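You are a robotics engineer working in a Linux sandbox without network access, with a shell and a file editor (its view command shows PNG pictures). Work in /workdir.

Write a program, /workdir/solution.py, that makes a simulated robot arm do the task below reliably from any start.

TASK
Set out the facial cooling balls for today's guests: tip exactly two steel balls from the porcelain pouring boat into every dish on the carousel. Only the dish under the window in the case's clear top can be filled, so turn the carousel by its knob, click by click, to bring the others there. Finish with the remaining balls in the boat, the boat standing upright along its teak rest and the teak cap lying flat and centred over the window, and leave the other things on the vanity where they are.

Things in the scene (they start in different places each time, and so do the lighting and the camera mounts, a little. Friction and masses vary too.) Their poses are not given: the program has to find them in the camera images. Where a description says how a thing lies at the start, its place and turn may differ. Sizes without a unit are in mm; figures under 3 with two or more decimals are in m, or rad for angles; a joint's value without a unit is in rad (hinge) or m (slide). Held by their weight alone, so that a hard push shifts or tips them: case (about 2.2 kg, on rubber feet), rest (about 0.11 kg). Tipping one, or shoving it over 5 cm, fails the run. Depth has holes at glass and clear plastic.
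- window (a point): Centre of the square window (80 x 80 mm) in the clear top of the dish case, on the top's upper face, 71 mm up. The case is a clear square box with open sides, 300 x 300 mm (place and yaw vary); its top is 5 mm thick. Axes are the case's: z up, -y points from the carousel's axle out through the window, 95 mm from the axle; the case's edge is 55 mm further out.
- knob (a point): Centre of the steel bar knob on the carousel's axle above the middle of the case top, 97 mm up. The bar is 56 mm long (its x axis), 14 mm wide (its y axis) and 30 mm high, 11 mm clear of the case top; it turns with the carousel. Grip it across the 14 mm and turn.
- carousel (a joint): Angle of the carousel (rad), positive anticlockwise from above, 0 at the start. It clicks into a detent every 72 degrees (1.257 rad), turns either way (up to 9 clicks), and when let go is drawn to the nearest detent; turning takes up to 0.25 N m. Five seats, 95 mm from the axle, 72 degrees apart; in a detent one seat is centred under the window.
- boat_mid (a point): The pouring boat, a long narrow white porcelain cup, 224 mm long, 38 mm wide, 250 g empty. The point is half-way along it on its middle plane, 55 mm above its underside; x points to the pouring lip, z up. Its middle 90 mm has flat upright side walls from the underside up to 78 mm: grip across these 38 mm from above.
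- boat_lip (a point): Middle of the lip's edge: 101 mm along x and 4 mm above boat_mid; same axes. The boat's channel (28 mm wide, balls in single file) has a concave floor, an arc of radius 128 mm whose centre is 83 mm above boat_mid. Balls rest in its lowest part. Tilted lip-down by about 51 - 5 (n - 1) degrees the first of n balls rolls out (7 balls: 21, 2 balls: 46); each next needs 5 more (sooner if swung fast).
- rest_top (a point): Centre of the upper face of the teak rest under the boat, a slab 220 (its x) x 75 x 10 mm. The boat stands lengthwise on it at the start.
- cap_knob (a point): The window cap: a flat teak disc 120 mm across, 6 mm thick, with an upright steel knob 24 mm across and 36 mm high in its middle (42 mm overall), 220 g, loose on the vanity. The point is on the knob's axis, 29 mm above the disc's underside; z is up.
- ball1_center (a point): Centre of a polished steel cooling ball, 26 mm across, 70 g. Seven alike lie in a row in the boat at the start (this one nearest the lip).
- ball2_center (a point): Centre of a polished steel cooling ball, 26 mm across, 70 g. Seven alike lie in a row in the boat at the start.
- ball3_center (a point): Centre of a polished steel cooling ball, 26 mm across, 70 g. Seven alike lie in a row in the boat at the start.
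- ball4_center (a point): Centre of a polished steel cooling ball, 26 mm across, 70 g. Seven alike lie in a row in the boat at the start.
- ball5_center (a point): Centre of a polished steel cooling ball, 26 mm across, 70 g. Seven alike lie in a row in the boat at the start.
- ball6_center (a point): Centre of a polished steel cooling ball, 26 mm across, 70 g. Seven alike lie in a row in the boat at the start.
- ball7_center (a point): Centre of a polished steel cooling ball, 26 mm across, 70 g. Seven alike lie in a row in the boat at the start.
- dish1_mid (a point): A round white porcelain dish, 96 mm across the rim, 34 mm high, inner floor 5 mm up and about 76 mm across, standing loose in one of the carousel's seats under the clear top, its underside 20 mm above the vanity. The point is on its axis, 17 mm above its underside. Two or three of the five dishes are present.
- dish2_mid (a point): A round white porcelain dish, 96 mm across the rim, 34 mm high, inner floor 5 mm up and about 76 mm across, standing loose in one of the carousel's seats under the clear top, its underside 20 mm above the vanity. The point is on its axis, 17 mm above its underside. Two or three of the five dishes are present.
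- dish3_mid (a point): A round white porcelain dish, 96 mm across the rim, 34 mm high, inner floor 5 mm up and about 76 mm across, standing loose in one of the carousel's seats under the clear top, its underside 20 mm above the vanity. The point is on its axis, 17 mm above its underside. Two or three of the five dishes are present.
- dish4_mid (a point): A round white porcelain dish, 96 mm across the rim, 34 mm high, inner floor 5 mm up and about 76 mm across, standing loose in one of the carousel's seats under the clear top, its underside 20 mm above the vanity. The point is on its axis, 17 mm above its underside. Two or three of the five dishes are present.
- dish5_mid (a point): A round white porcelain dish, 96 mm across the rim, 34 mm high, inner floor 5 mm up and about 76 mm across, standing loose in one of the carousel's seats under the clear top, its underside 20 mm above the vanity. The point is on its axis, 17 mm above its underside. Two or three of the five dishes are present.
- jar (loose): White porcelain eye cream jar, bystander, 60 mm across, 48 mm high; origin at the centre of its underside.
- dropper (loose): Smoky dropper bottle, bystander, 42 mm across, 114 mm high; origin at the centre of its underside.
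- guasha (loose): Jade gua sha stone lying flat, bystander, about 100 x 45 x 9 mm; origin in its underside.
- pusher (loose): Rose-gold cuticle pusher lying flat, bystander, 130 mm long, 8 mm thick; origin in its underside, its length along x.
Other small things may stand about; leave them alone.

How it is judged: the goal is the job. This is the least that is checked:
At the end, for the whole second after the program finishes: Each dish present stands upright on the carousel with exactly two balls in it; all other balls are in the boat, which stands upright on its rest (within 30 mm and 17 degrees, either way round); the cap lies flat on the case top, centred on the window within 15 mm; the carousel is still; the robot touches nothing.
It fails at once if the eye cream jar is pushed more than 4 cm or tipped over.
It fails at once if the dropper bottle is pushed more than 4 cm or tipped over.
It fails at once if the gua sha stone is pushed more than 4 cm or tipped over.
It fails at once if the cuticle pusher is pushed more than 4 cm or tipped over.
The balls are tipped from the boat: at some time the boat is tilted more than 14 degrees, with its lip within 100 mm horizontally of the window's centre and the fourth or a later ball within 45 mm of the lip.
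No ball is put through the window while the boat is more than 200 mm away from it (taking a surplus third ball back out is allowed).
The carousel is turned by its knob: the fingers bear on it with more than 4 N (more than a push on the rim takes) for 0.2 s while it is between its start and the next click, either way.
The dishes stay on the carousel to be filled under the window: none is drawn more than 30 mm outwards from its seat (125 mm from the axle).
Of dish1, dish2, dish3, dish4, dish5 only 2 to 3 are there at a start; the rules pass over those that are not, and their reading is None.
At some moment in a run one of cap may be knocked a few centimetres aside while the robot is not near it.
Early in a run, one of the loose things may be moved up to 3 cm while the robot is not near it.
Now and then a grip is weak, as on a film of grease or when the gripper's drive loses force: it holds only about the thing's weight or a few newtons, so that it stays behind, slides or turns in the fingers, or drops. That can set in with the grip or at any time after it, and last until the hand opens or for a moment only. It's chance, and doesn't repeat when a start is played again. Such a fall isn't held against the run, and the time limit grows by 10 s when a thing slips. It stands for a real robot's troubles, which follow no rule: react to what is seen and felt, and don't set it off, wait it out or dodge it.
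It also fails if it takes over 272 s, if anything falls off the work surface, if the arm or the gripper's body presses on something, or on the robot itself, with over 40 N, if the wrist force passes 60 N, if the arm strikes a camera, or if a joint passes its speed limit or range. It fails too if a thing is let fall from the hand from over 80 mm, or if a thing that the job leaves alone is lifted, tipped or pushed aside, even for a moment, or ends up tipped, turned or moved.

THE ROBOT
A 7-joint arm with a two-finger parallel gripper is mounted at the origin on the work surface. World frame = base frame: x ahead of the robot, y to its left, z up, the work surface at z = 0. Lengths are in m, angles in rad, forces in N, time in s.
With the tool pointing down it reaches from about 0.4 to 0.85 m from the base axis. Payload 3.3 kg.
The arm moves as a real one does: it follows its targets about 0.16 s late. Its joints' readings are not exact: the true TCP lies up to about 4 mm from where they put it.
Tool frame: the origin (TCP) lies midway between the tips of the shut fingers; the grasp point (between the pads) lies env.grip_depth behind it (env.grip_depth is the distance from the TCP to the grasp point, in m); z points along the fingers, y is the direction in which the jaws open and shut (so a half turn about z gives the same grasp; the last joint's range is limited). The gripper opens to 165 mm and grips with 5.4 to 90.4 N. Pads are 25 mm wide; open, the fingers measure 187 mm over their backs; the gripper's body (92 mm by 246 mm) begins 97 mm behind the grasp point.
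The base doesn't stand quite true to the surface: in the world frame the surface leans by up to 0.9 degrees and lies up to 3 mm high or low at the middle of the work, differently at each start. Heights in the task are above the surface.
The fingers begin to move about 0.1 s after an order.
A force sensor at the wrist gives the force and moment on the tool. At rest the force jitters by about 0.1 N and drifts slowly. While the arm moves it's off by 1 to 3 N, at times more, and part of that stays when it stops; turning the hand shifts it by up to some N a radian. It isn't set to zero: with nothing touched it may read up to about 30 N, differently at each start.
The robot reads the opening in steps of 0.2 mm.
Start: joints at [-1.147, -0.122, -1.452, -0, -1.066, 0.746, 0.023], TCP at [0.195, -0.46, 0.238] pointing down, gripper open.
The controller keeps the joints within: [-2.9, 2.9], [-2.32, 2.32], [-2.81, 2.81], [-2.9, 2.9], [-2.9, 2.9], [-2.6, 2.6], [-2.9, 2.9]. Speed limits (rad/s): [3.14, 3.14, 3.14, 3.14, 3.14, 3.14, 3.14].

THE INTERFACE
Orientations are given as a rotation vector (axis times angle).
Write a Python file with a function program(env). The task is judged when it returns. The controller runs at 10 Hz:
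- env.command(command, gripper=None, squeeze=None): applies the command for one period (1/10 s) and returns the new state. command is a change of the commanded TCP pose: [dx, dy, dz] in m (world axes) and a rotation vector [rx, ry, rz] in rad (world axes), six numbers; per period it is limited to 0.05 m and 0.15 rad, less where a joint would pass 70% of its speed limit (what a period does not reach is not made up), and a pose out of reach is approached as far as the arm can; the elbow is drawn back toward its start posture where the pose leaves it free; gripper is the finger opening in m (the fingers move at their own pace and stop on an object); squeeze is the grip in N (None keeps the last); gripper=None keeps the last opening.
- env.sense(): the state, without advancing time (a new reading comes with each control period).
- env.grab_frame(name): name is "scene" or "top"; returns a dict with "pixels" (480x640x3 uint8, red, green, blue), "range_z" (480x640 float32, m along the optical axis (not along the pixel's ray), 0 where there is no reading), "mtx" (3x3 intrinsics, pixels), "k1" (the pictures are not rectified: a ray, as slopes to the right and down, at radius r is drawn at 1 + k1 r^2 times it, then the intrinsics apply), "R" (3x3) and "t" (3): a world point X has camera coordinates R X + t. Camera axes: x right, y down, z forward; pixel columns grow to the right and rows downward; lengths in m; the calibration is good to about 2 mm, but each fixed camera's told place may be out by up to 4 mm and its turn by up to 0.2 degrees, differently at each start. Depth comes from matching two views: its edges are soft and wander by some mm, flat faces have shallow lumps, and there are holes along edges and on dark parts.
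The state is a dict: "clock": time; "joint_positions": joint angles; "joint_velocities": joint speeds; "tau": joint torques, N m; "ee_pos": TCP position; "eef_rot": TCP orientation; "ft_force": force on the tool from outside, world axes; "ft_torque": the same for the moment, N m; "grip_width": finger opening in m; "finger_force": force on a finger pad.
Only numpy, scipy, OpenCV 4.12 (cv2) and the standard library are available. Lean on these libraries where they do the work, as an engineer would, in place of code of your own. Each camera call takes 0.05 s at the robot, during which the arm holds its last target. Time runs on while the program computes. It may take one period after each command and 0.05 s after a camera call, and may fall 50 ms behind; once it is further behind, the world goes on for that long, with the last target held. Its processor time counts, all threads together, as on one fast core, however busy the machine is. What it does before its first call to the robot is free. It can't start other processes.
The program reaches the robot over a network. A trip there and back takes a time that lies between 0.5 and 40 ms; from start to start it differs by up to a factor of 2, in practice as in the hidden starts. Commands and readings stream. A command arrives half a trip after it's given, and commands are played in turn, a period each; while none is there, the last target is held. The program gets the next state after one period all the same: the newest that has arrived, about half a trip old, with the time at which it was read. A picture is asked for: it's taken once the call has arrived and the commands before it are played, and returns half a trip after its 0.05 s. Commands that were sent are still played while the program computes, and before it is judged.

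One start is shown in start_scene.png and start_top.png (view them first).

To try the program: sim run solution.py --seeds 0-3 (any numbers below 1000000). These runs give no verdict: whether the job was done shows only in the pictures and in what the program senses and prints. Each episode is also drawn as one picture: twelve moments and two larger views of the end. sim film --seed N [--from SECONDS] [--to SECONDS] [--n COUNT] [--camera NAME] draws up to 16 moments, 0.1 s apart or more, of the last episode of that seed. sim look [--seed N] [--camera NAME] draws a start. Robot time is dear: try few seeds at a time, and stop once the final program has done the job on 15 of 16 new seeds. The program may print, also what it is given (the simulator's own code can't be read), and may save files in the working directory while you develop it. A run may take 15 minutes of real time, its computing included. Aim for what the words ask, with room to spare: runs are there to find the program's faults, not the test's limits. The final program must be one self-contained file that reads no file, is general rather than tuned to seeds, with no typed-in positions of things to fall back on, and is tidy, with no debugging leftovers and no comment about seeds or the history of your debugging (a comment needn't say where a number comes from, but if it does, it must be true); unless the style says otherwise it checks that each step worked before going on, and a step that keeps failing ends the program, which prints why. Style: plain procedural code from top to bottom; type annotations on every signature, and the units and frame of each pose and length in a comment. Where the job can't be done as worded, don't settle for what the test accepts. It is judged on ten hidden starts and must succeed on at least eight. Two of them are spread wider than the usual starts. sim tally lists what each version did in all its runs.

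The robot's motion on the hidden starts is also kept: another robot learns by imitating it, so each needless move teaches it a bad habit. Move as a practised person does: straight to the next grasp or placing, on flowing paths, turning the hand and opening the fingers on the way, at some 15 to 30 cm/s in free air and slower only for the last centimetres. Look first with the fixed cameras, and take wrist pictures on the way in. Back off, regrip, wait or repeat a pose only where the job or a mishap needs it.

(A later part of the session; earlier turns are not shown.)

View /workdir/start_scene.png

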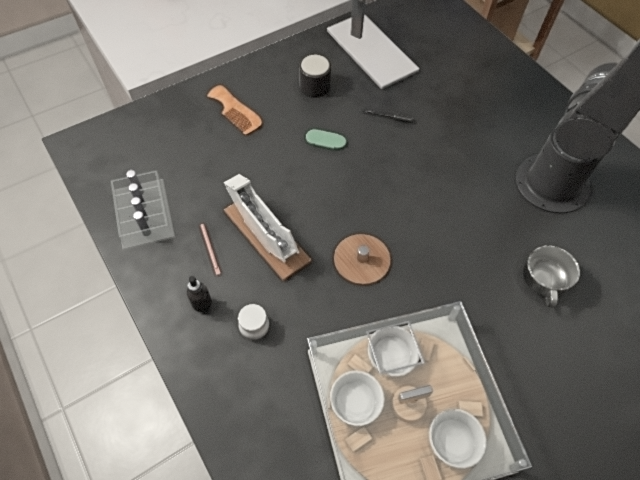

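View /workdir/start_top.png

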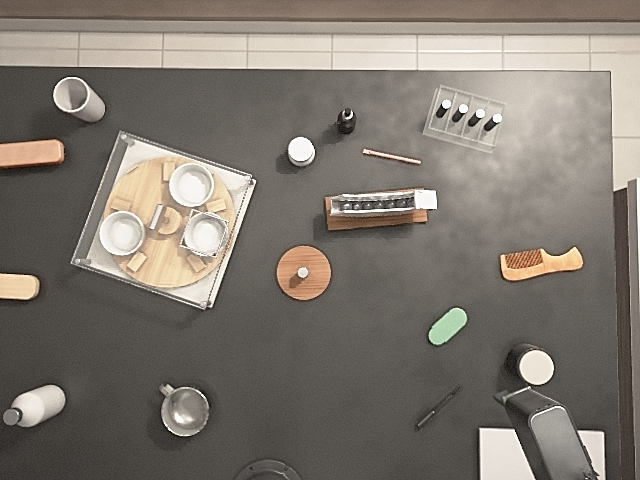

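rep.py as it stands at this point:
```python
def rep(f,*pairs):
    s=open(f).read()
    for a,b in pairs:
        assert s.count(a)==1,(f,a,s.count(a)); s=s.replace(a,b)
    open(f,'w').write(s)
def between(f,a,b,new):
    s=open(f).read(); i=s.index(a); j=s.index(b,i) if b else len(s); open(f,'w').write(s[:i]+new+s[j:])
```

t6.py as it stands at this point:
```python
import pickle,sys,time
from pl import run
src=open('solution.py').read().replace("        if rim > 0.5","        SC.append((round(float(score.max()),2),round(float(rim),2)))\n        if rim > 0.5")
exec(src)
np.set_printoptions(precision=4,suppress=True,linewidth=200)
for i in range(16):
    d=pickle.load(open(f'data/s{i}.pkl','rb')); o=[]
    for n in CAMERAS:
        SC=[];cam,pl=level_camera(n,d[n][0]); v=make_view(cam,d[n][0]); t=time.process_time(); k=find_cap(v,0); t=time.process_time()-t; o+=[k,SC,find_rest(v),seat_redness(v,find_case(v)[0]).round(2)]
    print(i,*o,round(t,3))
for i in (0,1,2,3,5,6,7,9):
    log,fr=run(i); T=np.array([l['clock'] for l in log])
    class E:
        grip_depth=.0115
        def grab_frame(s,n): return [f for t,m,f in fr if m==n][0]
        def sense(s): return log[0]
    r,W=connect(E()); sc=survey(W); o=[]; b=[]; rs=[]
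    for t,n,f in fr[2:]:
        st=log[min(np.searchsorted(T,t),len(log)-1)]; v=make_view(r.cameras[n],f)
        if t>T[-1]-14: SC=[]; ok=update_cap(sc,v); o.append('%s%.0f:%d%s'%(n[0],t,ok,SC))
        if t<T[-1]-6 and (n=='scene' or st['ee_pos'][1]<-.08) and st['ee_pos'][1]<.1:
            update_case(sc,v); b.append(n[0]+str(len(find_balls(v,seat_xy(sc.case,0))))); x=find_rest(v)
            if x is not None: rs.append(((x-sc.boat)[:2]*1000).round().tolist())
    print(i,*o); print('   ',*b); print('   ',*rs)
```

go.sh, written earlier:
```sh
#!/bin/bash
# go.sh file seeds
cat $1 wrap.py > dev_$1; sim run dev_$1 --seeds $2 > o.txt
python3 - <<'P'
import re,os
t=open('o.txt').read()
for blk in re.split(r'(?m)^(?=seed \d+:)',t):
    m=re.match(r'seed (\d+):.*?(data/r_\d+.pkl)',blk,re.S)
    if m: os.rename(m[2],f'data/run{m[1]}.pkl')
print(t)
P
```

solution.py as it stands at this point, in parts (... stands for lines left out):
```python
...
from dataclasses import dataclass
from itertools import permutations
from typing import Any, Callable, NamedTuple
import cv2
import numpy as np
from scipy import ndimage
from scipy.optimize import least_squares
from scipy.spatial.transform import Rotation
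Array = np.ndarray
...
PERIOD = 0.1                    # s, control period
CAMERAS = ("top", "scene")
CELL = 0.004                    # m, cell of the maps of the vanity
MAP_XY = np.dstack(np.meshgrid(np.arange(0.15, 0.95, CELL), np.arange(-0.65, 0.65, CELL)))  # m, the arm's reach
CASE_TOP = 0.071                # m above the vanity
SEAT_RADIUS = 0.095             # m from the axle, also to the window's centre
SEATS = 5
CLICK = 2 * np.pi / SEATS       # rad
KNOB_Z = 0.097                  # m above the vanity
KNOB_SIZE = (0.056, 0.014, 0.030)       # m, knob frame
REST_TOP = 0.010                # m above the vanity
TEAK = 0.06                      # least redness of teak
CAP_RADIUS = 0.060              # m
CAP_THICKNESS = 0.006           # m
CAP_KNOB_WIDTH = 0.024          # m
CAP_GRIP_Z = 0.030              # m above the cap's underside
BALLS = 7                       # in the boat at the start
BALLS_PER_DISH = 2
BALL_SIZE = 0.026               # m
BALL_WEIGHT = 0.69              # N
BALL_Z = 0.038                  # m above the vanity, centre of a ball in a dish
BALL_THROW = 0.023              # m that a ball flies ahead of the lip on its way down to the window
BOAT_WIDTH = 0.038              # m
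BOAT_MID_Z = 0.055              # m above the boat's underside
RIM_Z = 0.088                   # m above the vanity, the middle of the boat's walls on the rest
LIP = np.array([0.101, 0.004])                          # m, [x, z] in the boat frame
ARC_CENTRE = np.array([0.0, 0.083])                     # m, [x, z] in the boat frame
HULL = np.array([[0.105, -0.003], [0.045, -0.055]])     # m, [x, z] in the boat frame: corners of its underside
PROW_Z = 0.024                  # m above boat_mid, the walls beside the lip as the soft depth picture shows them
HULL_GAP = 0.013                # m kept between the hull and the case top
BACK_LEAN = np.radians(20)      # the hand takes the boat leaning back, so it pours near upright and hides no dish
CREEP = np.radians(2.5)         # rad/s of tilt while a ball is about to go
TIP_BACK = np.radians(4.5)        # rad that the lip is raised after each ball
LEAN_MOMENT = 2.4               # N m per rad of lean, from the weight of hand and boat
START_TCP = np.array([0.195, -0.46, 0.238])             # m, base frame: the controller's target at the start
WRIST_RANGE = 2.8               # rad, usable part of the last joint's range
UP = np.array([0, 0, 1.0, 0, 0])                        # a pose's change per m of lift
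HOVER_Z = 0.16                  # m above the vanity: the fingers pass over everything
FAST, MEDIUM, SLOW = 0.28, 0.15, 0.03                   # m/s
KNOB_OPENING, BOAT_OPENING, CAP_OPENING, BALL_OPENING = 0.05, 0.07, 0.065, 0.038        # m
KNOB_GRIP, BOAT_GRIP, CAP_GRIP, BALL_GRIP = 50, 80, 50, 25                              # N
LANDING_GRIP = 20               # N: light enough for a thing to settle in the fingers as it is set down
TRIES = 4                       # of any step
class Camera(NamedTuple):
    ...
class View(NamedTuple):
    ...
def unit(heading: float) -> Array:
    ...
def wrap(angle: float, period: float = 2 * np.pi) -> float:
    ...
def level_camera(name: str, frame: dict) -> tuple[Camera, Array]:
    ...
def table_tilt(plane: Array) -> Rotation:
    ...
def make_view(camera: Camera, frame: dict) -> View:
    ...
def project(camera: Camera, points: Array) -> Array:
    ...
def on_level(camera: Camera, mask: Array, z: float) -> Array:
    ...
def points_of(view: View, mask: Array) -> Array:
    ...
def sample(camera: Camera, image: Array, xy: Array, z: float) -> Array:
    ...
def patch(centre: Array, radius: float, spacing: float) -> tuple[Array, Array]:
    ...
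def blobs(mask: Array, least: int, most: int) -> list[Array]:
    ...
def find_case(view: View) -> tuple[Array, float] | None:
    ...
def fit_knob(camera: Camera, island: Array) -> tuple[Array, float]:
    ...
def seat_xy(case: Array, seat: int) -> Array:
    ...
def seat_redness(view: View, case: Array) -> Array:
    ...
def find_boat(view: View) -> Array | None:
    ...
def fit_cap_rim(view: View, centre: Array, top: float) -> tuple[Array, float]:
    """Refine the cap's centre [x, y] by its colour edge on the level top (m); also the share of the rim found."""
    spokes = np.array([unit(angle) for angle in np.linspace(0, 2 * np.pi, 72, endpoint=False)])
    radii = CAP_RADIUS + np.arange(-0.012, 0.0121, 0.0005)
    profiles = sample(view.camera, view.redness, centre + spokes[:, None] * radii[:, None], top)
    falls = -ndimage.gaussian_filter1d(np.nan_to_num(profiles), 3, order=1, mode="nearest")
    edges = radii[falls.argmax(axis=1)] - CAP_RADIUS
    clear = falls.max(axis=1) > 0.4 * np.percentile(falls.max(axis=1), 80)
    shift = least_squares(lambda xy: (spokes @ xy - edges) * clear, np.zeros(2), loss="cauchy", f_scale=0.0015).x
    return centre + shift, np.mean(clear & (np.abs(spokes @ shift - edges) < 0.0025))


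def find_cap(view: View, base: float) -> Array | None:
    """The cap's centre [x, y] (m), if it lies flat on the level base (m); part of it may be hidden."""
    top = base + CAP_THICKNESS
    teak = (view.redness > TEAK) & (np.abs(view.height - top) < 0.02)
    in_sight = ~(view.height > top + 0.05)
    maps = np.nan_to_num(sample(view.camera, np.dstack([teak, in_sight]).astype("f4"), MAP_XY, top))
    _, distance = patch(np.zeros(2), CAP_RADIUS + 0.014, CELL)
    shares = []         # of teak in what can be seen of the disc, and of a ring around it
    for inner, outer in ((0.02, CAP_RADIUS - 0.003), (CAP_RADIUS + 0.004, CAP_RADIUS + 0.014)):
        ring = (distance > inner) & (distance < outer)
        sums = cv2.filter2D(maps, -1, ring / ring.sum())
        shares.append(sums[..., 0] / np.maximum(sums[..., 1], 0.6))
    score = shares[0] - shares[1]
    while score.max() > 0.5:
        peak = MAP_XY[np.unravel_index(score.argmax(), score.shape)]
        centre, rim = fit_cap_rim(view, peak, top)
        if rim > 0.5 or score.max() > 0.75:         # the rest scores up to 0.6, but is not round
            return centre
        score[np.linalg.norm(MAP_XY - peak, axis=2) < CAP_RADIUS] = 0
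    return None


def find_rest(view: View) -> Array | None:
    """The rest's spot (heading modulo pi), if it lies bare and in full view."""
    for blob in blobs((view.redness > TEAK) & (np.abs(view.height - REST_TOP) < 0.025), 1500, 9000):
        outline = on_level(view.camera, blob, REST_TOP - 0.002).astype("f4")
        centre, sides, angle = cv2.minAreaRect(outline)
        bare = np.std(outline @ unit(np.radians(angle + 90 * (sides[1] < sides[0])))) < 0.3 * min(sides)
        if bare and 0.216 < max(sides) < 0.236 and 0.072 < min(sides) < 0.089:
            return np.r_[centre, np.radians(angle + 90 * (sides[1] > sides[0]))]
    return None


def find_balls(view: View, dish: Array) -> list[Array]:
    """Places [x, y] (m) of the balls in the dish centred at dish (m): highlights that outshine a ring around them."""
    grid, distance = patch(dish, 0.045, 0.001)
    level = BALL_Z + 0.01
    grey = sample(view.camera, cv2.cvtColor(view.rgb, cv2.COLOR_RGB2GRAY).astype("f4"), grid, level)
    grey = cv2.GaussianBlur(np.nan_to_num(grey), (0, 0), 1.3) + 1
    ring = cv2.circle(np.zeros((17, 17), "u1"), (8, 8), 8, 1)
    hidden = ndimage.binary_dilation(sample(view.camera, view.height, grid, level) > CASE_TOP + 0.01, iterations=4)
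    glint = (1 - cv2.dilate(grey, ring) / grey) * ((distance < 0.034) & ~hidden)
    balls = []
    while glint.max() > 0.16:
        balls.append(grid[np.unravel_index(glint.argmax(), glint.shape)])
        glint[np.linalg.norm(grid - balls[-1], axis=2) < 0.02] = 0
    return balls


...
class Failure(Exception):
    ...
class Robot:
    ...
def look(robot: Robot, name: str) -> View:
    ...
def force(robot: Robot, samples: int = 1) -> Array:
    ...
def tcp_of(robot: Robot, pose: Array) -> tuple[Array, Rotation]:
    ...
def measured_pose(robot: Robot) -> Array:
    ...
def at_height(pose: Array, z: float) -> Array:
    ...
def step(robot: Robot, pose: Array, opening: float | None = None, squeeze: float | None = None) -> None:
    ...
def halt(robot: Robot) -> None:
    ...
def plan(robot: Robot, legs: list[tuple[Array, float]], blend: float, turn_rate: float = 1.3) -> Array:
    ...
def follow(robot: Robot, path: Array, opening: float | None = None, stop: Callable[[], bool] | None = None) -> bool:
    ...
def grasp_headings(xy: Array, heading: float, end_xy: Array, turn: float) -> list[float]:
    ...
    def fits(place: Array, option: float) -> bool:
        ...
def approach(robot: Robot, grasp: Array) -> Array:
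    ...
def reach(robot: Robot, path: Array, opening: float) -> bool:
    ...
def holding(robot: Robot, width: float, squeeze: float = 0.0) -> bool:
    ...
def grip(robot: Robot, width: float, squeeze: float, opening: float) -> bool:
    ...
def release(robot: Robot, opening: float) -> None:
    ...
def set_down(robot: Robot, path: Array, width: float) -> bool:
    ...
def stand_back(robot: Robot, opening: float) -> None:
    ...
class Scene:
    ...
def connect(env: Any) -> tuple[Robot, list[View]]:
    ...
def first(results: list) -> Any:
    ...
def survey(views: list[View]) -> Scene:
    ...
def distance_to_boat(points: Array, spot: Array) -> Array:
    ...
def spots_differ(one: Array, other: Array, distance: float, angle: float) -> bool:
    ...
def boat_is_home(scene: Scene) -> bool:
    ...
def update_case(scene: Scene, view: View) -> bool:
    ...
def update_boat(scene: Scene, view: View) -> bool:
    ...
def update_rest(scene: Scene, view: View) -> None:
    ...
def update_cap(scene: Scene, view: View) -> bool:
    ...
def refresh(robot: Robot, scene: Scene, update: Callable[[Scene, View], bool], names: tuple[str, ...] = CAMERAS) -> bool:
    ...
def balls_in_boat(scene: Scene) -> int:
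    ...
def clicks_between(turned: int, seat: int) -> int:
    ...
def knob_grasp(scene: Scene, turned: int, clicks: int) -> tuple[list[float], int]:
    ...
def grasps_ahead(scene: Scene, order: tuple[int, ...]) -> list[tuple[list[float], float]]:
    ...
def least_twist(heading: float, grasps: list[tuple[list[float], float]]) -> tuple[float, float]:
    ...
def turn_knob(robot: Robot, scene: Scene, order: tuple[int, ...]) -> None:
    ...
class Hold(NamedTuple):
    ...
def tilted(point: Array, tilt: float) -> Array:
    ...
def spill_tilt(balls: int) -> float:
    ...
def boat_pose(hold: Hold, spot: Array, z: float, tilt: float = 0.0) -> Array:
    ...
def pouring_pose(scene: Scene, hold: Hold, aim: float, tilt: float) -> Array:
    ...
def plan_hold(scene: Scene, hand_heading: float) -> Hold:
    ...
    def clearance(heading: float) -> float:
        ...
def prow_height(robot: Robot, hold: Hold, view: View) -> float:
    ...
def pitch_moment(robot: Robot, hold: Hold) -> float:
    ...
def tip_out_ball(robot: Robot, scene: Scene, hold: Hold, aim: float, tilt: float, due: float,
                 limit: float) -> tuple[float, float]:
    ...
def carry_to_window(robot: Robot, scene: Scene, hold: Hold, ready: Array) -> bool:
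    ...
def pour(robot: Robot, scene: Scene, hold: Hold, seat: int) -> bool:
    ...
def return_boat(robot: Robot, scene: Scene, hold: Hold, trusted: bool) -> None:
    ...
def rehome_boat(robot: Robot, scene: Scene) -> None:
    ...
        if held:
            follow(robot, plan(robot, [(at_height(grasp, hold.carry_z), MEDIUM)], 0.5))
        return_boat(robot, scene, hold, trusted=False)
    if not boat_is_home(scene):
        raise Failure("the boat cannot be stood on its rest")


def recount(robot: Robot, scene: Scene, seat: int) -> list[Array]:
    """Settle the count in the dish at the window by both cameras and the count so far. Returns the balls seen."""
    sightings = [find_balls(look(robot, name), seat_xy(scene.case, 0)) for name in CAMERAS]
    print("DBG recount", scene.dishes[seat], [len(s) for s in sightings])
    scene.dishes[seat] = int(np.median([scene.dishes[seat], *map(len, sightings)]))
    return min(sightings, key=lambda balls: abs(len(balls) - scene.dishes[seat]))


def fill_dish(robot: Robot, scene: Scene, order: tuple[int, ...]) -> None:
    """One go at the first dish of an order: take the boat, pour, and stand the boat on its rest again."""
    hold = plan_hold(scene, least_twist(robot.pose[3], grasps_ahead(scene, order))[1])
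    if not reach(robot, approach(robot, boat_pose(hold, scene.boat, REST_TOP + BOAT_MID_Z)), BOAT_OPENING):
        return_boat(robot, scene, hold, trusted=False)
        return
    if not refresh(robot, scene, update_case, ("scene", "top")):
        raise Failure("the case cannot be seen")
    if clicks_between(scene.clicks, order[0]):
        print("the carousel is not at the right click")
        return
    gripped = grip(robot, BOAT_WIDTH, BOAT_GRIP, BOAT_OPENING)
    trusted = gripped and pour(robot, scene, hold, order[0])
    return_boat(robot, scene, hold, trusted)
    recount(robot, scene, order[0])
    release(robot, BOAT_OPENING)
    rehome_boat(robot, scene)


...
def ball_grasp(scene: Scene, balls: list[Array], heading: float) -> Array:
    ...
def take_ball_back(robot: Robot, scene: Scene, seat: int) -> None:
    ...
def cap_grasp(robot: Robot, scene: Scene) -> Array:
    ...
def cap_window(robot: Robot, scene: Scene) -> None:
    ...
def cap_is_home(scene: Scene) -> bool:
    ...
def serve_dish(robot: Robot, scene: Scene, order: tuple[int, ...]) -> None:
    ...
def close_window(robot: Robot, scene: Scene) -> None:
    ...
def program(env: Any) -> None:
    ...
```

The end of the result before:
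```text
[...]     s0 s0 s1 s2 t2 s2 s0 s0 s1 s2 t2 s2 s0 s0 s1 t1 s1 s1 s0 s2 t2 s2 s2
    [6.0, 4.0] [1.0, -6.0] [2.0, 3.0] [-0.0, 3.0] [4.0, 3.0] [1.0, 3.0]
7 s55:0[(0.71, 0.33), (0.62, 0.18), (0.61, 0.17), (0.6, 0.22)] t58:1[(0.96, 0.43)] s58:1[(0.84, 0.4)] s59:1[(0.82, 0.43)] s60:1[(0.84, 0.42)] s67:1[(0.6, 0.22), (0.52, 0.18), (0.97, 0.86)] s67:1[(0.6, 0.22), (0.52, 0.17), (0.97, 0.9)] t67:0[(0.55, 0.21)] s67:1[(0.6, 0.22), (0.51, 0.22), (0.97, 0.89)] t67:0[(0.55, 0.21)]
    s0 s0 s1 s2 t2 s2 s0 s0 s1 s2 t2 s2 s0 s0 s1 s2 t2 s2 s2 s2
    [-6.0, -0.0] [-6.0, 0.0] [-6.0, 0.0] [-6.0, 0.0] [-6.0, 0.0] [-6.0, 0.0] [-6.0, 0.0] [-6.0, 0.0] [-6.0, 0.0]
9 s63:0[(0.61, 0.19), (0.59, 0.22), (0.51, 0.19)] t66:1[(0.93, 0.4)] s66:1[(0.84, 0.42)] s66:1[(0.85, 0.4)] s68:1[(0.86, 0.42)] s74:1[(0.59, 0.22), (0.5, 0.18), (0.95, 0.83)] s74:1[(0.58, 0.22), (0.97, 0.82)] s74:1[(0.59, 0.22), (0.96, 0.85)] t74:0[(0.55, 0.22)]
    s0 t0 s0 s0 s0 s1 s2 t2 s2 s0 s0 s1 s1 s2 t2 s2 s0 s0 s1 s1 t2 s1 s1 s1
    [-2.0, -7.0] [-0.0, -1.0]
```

```bash
cd /workdir; python3 - <<'E'
from rep import *
rep('b_see.py',('''    shift = least_squares(lambda xy: (spokes @ xy - edges) * clear, np.zeros(2), loss="cauchy", f_scale=0.0015).x
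    return centre + shift, np.mean(clear & (np.abs(spokes @ shift - edges) < 0.0025))''',
'''    design = np.c_[spokes, np.ones(len(spokes))]        # shift of the centre, and colour bleeding over the rim
    fit = least_squares(lambda p: (design @ p - edges) * clear, np.zeros(3), loss="cauchy", f_scale=0.0015).x
    return centre + fit[:2], np.mean(clear & (np.abs(design @ fit - edges) < 0.002)) * (abs(fit[2]) < 0.005)'''),
('''        bare = np.std(outline @ unit(np.radians(angle + 90 * (sides[1] < sides[0])))) < 0.3 * min(sides)
''','''        bare = blob.sum() > 0.9 * cv2.contourArea(cv2.convexHull(cv2.findNonZero(blob.astype("u1"))))
'''),
('def find_balls','''def dish_in_sight(view: View, dish: Array) -> bool:
    """Whether the camera looks unhindered through the window into the dish centred at dish (m)."""
    grid, distance = patch(dish, 0.026, 0.002)
    return np.mean(sample(view.camera, view.height, grid, BALL_Z)[distance < 0.026] < CASE_TOP) > 0.6


def find_balls'''),("rim > 0.5 or","rim > 0.45 or"))
between('d_task.py','def recount','def fill_dish','''def recount(robot: Robot, scene: Scene, seat: int) -> list[Array]:
    """Settle the count in the dish at the window by both cameras and the count so far. Returns the balls seen.

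    The window's frame can hide a ball from one camera, so one sighting is enough to make up the share.
    """
    dish, views = seat_xy(scene.case, 0), [look(robot, name) for name in CAMERAS]
    sightings = [find_balls(view, dish) for view in views if dish_in_sight(view, dish)]
    counts = [len(balls) for balls in sightings]
    print("DBG recount", scene.dishes[seat], counts)
    vote = int(np.ceil(np.median([scene.dishes[seat], *counts])))
    scene.dishes[seat] = max(vote, min(max(counts, default=0), BALLS_PER_DISH))
    return max(sightings, key=len, default=[])


''')
E
cat a_head.py b_see.py c_move.py d_task.py > solution.py; OMP_NUM_THREADS=1 python3 t6.py | cut -c1-260 | grep -v '^    s'
# fault injection variants
cat solution.py - > i1.py <<'E'

# inject: overfill first dish; knob slip; cap dropped in mid-carry
_pour=pour; _n=[0]
def pour(robot,scene,hold,seat):
    global BALLS_PER_DISH
    _n[0]+=1
    if _n[0]==1: BALLS_PER_DISH=3
    r=_pour(robot,scene,hold,seat); BALLS_PER_DISH=2; return r
_step=step; _k=[0,0]
def step(robot,pose,opening=None,squeeze=None):
    w=robot.states[-1]['grip_width']
    if abs(w-.014)<.002 and _k[0]<99:
        _k[0]+=1
        if _k[0]==5: opening=.03; _k[0]=99
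    if abs(w-.024)<.001 and abs(pose[4])<.01 and robot.states[-1]['finger_force']>40 and _k[1]<99:
        _k[1]+=1
        if _k[1]==10: opening=.03; _k[1]=99
    _step(robot,pose,opening,squeeze)
E
./go.sh i1.py 13-14
```

```text
0 [ 0.4569 -0.2671] [] None [0.14 0.09 0.   0.   0.06] [ 0.4468 -0.27  ] [] None [0.12 0.08 0.   0.   0.08] 0.029
1 [ 0.4039 -0.1367] [] None [0.16 0.01 0.12 0.   0.09] [ 0.4081 -0.1413] [] None [0.13 0.   0.1  0.   0.09] 0.03
2 [ 0.4319 -0.2898] [] None [0.19 0.01 0.   0.1  0.11] [ 0.4256 -0.2859] [] None [0.14 0.   0.   0.11 0.11] 0.027
3 [ 0.5134 -0.1805] [] None [0.02 0.07 0.   0.08 0.01] [ 0.5135 -0.1789] [] None [0.   0.09 0.   0.09 0.  ] 0.031
4 [ 0.4428 -0.297 ] [] None [0.01 0.   0.11 0.01 0.1 ] [ 0.4459 -0.2939] [] None [0.   0.   0.09 0.   0.08] 0.029
5 [ 0.4366 -0.3334] [] None [0.12 0.01 0.09 0.   0.07] [ 0.44  -0.335] [] None [0.11 0.   0.09 0.   0.09] 0.025
6 [ 0.4628 -0.0724] [] None [0.04 0.11 0.12 0.   0.01] [ 0.4678 -0.07  ] [] None [0.01 0.08 0.09 0.   0.  ] 0.027
7 [ 0.4326 -0.1743] [] None [0.01 0.   0.08 0.1  0.01] [ 0.4312 -0.1706] [] None [0.  0.  0.1 0.1 0. ] 0.026
8 [ 0.4413 -0.2037] [] None [0.   0.   0.12 0.13 0.  ] [ 0.4473 -0.2011] [] None [0.  0.  0.1 0.1 0. ] 0.026
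9 [ 0.4641 -0.1362] [] None [0.19 0.01 0.15 0.   0.  ] [ 0.4569 -0.1343] [] None [0.14 0.   0.11 0.   0.  ] 0.029
10 [ 0.4281 -0.0783] [] None [0.15 0.13 0.01 0.   0.  ] [ 0.4276 -0.0775] [] None [0.13 0.11 0.   0.   0.  ] 0.028
11 [ 0.4936 -0.1289] [] None [0.13 0.01 0.02 0.12 0.  ] [ 0.4968 -0.1292] [] None [0.12 0.   0.   0.11 0.  ] 0.028
12 [ 0.3791 -0.2301] [] None [0.01 0.13 0.   0.13 0.  ] [ 0.3816 -0.2308] [] None [0.  0.1 0.  0.1 0. ] 0.026
13 [ 0.4406 -0.1175] [] None [0.02 0.01 0.12 0.   0.09] [ 0.4371 -0.1175] [] None [0.   0.   0.11 0.   0.11] 0.028
14 [ 0.3595 -0.2885] [] None [0.01 0.12 0.   0.14 0.14] [ 0.3628 -0.2861] [] None [0.   0.09 0.   0.09 0.1 ] 0.027
15 [ 0.441  -0.1927] [] None [0.17 0.   0.01 0.13 0.12] [ 0.4407 -0.1932] [] None [0.13 0.   0.   0.09 0.09] 0.027
0 s40:1[] s42:1[] t45:0[] s45:0[] s45:0[] t45:0[] s53:1[] s53:1[] t53:0[]
   
1 s45:0[] t48:1[] s48:1[] s48:1[] s57:1[] s57:1[] t57:0[]
    [1.0, 4.0] [1.0, 8.0] [1.0, 7.0]
2 s41:1[] s43:1[] t47:1[] s47:1[] s47:1[] s52:1[] s53:1[] t53:1[]
   
3 s56:1[] t59:1[] s59:1[] s59:1[] s67:1[] s67:1[] t67:0[]
    [3.0, -3.0] [3.0, -4.0] [3.0, -4.0] [3.0, -4.0] [3.0, -4.0] [3.0, -4.0] [3.0, -4.0] [3.0, -4.0] [3.0, -4.0]
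5 t46:1[] s46:0[] s47:0[] s48:1[] s52:1[] s52:1[] s59:1[] s59:1[] s59:1[] t59:0[]
   
6 s59:0[] s62:0[] t65:1[] s65:1[] s66:1[] s67:1[] s73:1[] s73:1[] s73:1[] t73:1[]
    [1.0, -6.0]
7 s55:1[] t58:1[] s58:1[] s59:1[] s60:1[] s67:1[] s67:1[] t67:0[] s67:1[] t67:0[]
    [-6.0, -0.0] [-6.0, 0.0] [-6.0, 0.0] [-6.0, 0.0] [-6.0, 0.0] [-6.0, 0.0] [-6.0, 0.0] [-6.0, 0.0] [-6.0, 0.0]
9 s63:0[] t66:1[] s66:1[] s66:1[] s68:1[] s74:1[] s74:1[] s74:1[] t74:0[]
    [-2.0, -7.0]
seed 13: ran (76.54 s, 0.17 s of it while the program computed)
  peaks (forces smoothed over 0.04 s; joint_speed as a share of its limit): {'wrist_N': 13.14, 'joint_speed': 0.39}
  printed:
       0.2 DBG [0.5926 0.2211 1.3771] (0, 1, 3) [ 0.6353 -0.2243  1.5459] [ 0.4391 -0.1164  0.    ]
       4.0 the grip on the boat gave way
       5.5 DBG recount 0 [0, 0]
       8.8 DBG prow 20.2
      12.2 DBG tip 20.5 21.9 lost 0.61 seen 1
      15.1 DBG tip 25.5 26.1 lost 0.49 seen 2
      17.9 DBG recount 2 [2, 2]
      21.8 the knob slipped in the fingers
      33.1 DBG prow 22.7
      35.4 DBG tip 30.5 29.1 lost 0.62 seen 1
      38.5 DBG tip 34.1 35.2 lost 0.38 seen 2
      41.4 DBG recount 2 [2, 2]
      53.8 DBG prow 24.1
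      56.0 DBG tip 40.5 39.1 lost 0.9 seen 1
      59.6 DBG tip 44.1 46.2 lost 0.54 seen 2
      62.4 DBG recount 2 [2, 2]
      64.4 DBG cap before [ 0.454  -0.1582  0.    ]
      64.5 DBG cap after True [ 0.4542 -0.1577  0.    ]
      67.2 the cap left the hand
      68.5 DBG cap [-0.0968 -0.2339]
      69.1 DBG cap before [ 0.4775 -0.1055  0.    ]
      69.2 DBG cap after True [ 0.4775 -0.1055  0.    ]
      75.0 DBG cap [ 0.0003 -0.0016]
      75.0 DBG boat [0. 0. 0.]
      75.0 Done: 3 dishes filled, the boat on its rest, the window capped.
    data/r_1075345.pkl
seed 14: ran (70.49 s, 0.21 s of it while the program computed)
  peaks (forces smoothed over 0.04 s; joint_speed as a share of its limit): {'wrist_N': 15.2, 'joint_speed': 0.5}
  printed:
       0.2 DBG [0.5887 0.1955 1.864 ] (0, 2) [ 0.5673 -0.2084  1.8704] [ 0.3602 -0.2889  0.    ]
       6.0 DBG prow 29.2
       8.0 DBG tip 20.5 18.6 lost -0.05 seen 0
       9.9 DBG tip 20.5 19.0 lost -0.14 seen 0
      14.3 DBG tip 20.5 25.4 lost 0.55 seen 2
      16.7 DBG tip 30.5 29.8 lost 0.57 seen 3
      19.4 DBG recount 3 [3, 3]
      19.6 DBG recount 3 [3, 3]
      19.6 taking a surplus ball back
      27.4 DBG recount 2 [2, 2]
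      30.9 the knob slipped in the fingers
      40.7 the grip on the boat gave way
      42.1 DBG recount 0 [0, 0]
      43.0 the grip on the boat gave way
      44.4 DBG recount 0 [0, 0]
      47.6 DBG prow 30.5
      52.9 DBG tip 30.5 36.6 lost 1.34 seen 2
      55.5 DBG recount 2 [2, 2]
      57.5 DBG cap before [ 0.3741 -0.3318  0.    ]
      57.6 DBG cap after True [ 0.3741 -0.3316  0.    ]
      60.3 the cap left the hand
      61.6 DBG cap [-0.2155 -0.3815]
      62.2 DBG cap before [ 0.3993 -0.2771  0.    ]
      62.3 DBG cap after True [ 0.3991 -0.277   0.    ]
      68.9 DBG cap [-0.0015  0.0026]
      69.0 DBG boat [0. 0. 0.]
      69.0 Done: 2 dishes filled, the boat on its rest, the window capped.
    data/r_1348689.pkl
seed 13 drawn, picture: /workdir/pics/film_32_13.png
seed 14 drawn, picture: /workdir/pics/film_32_14.png
2 run
```

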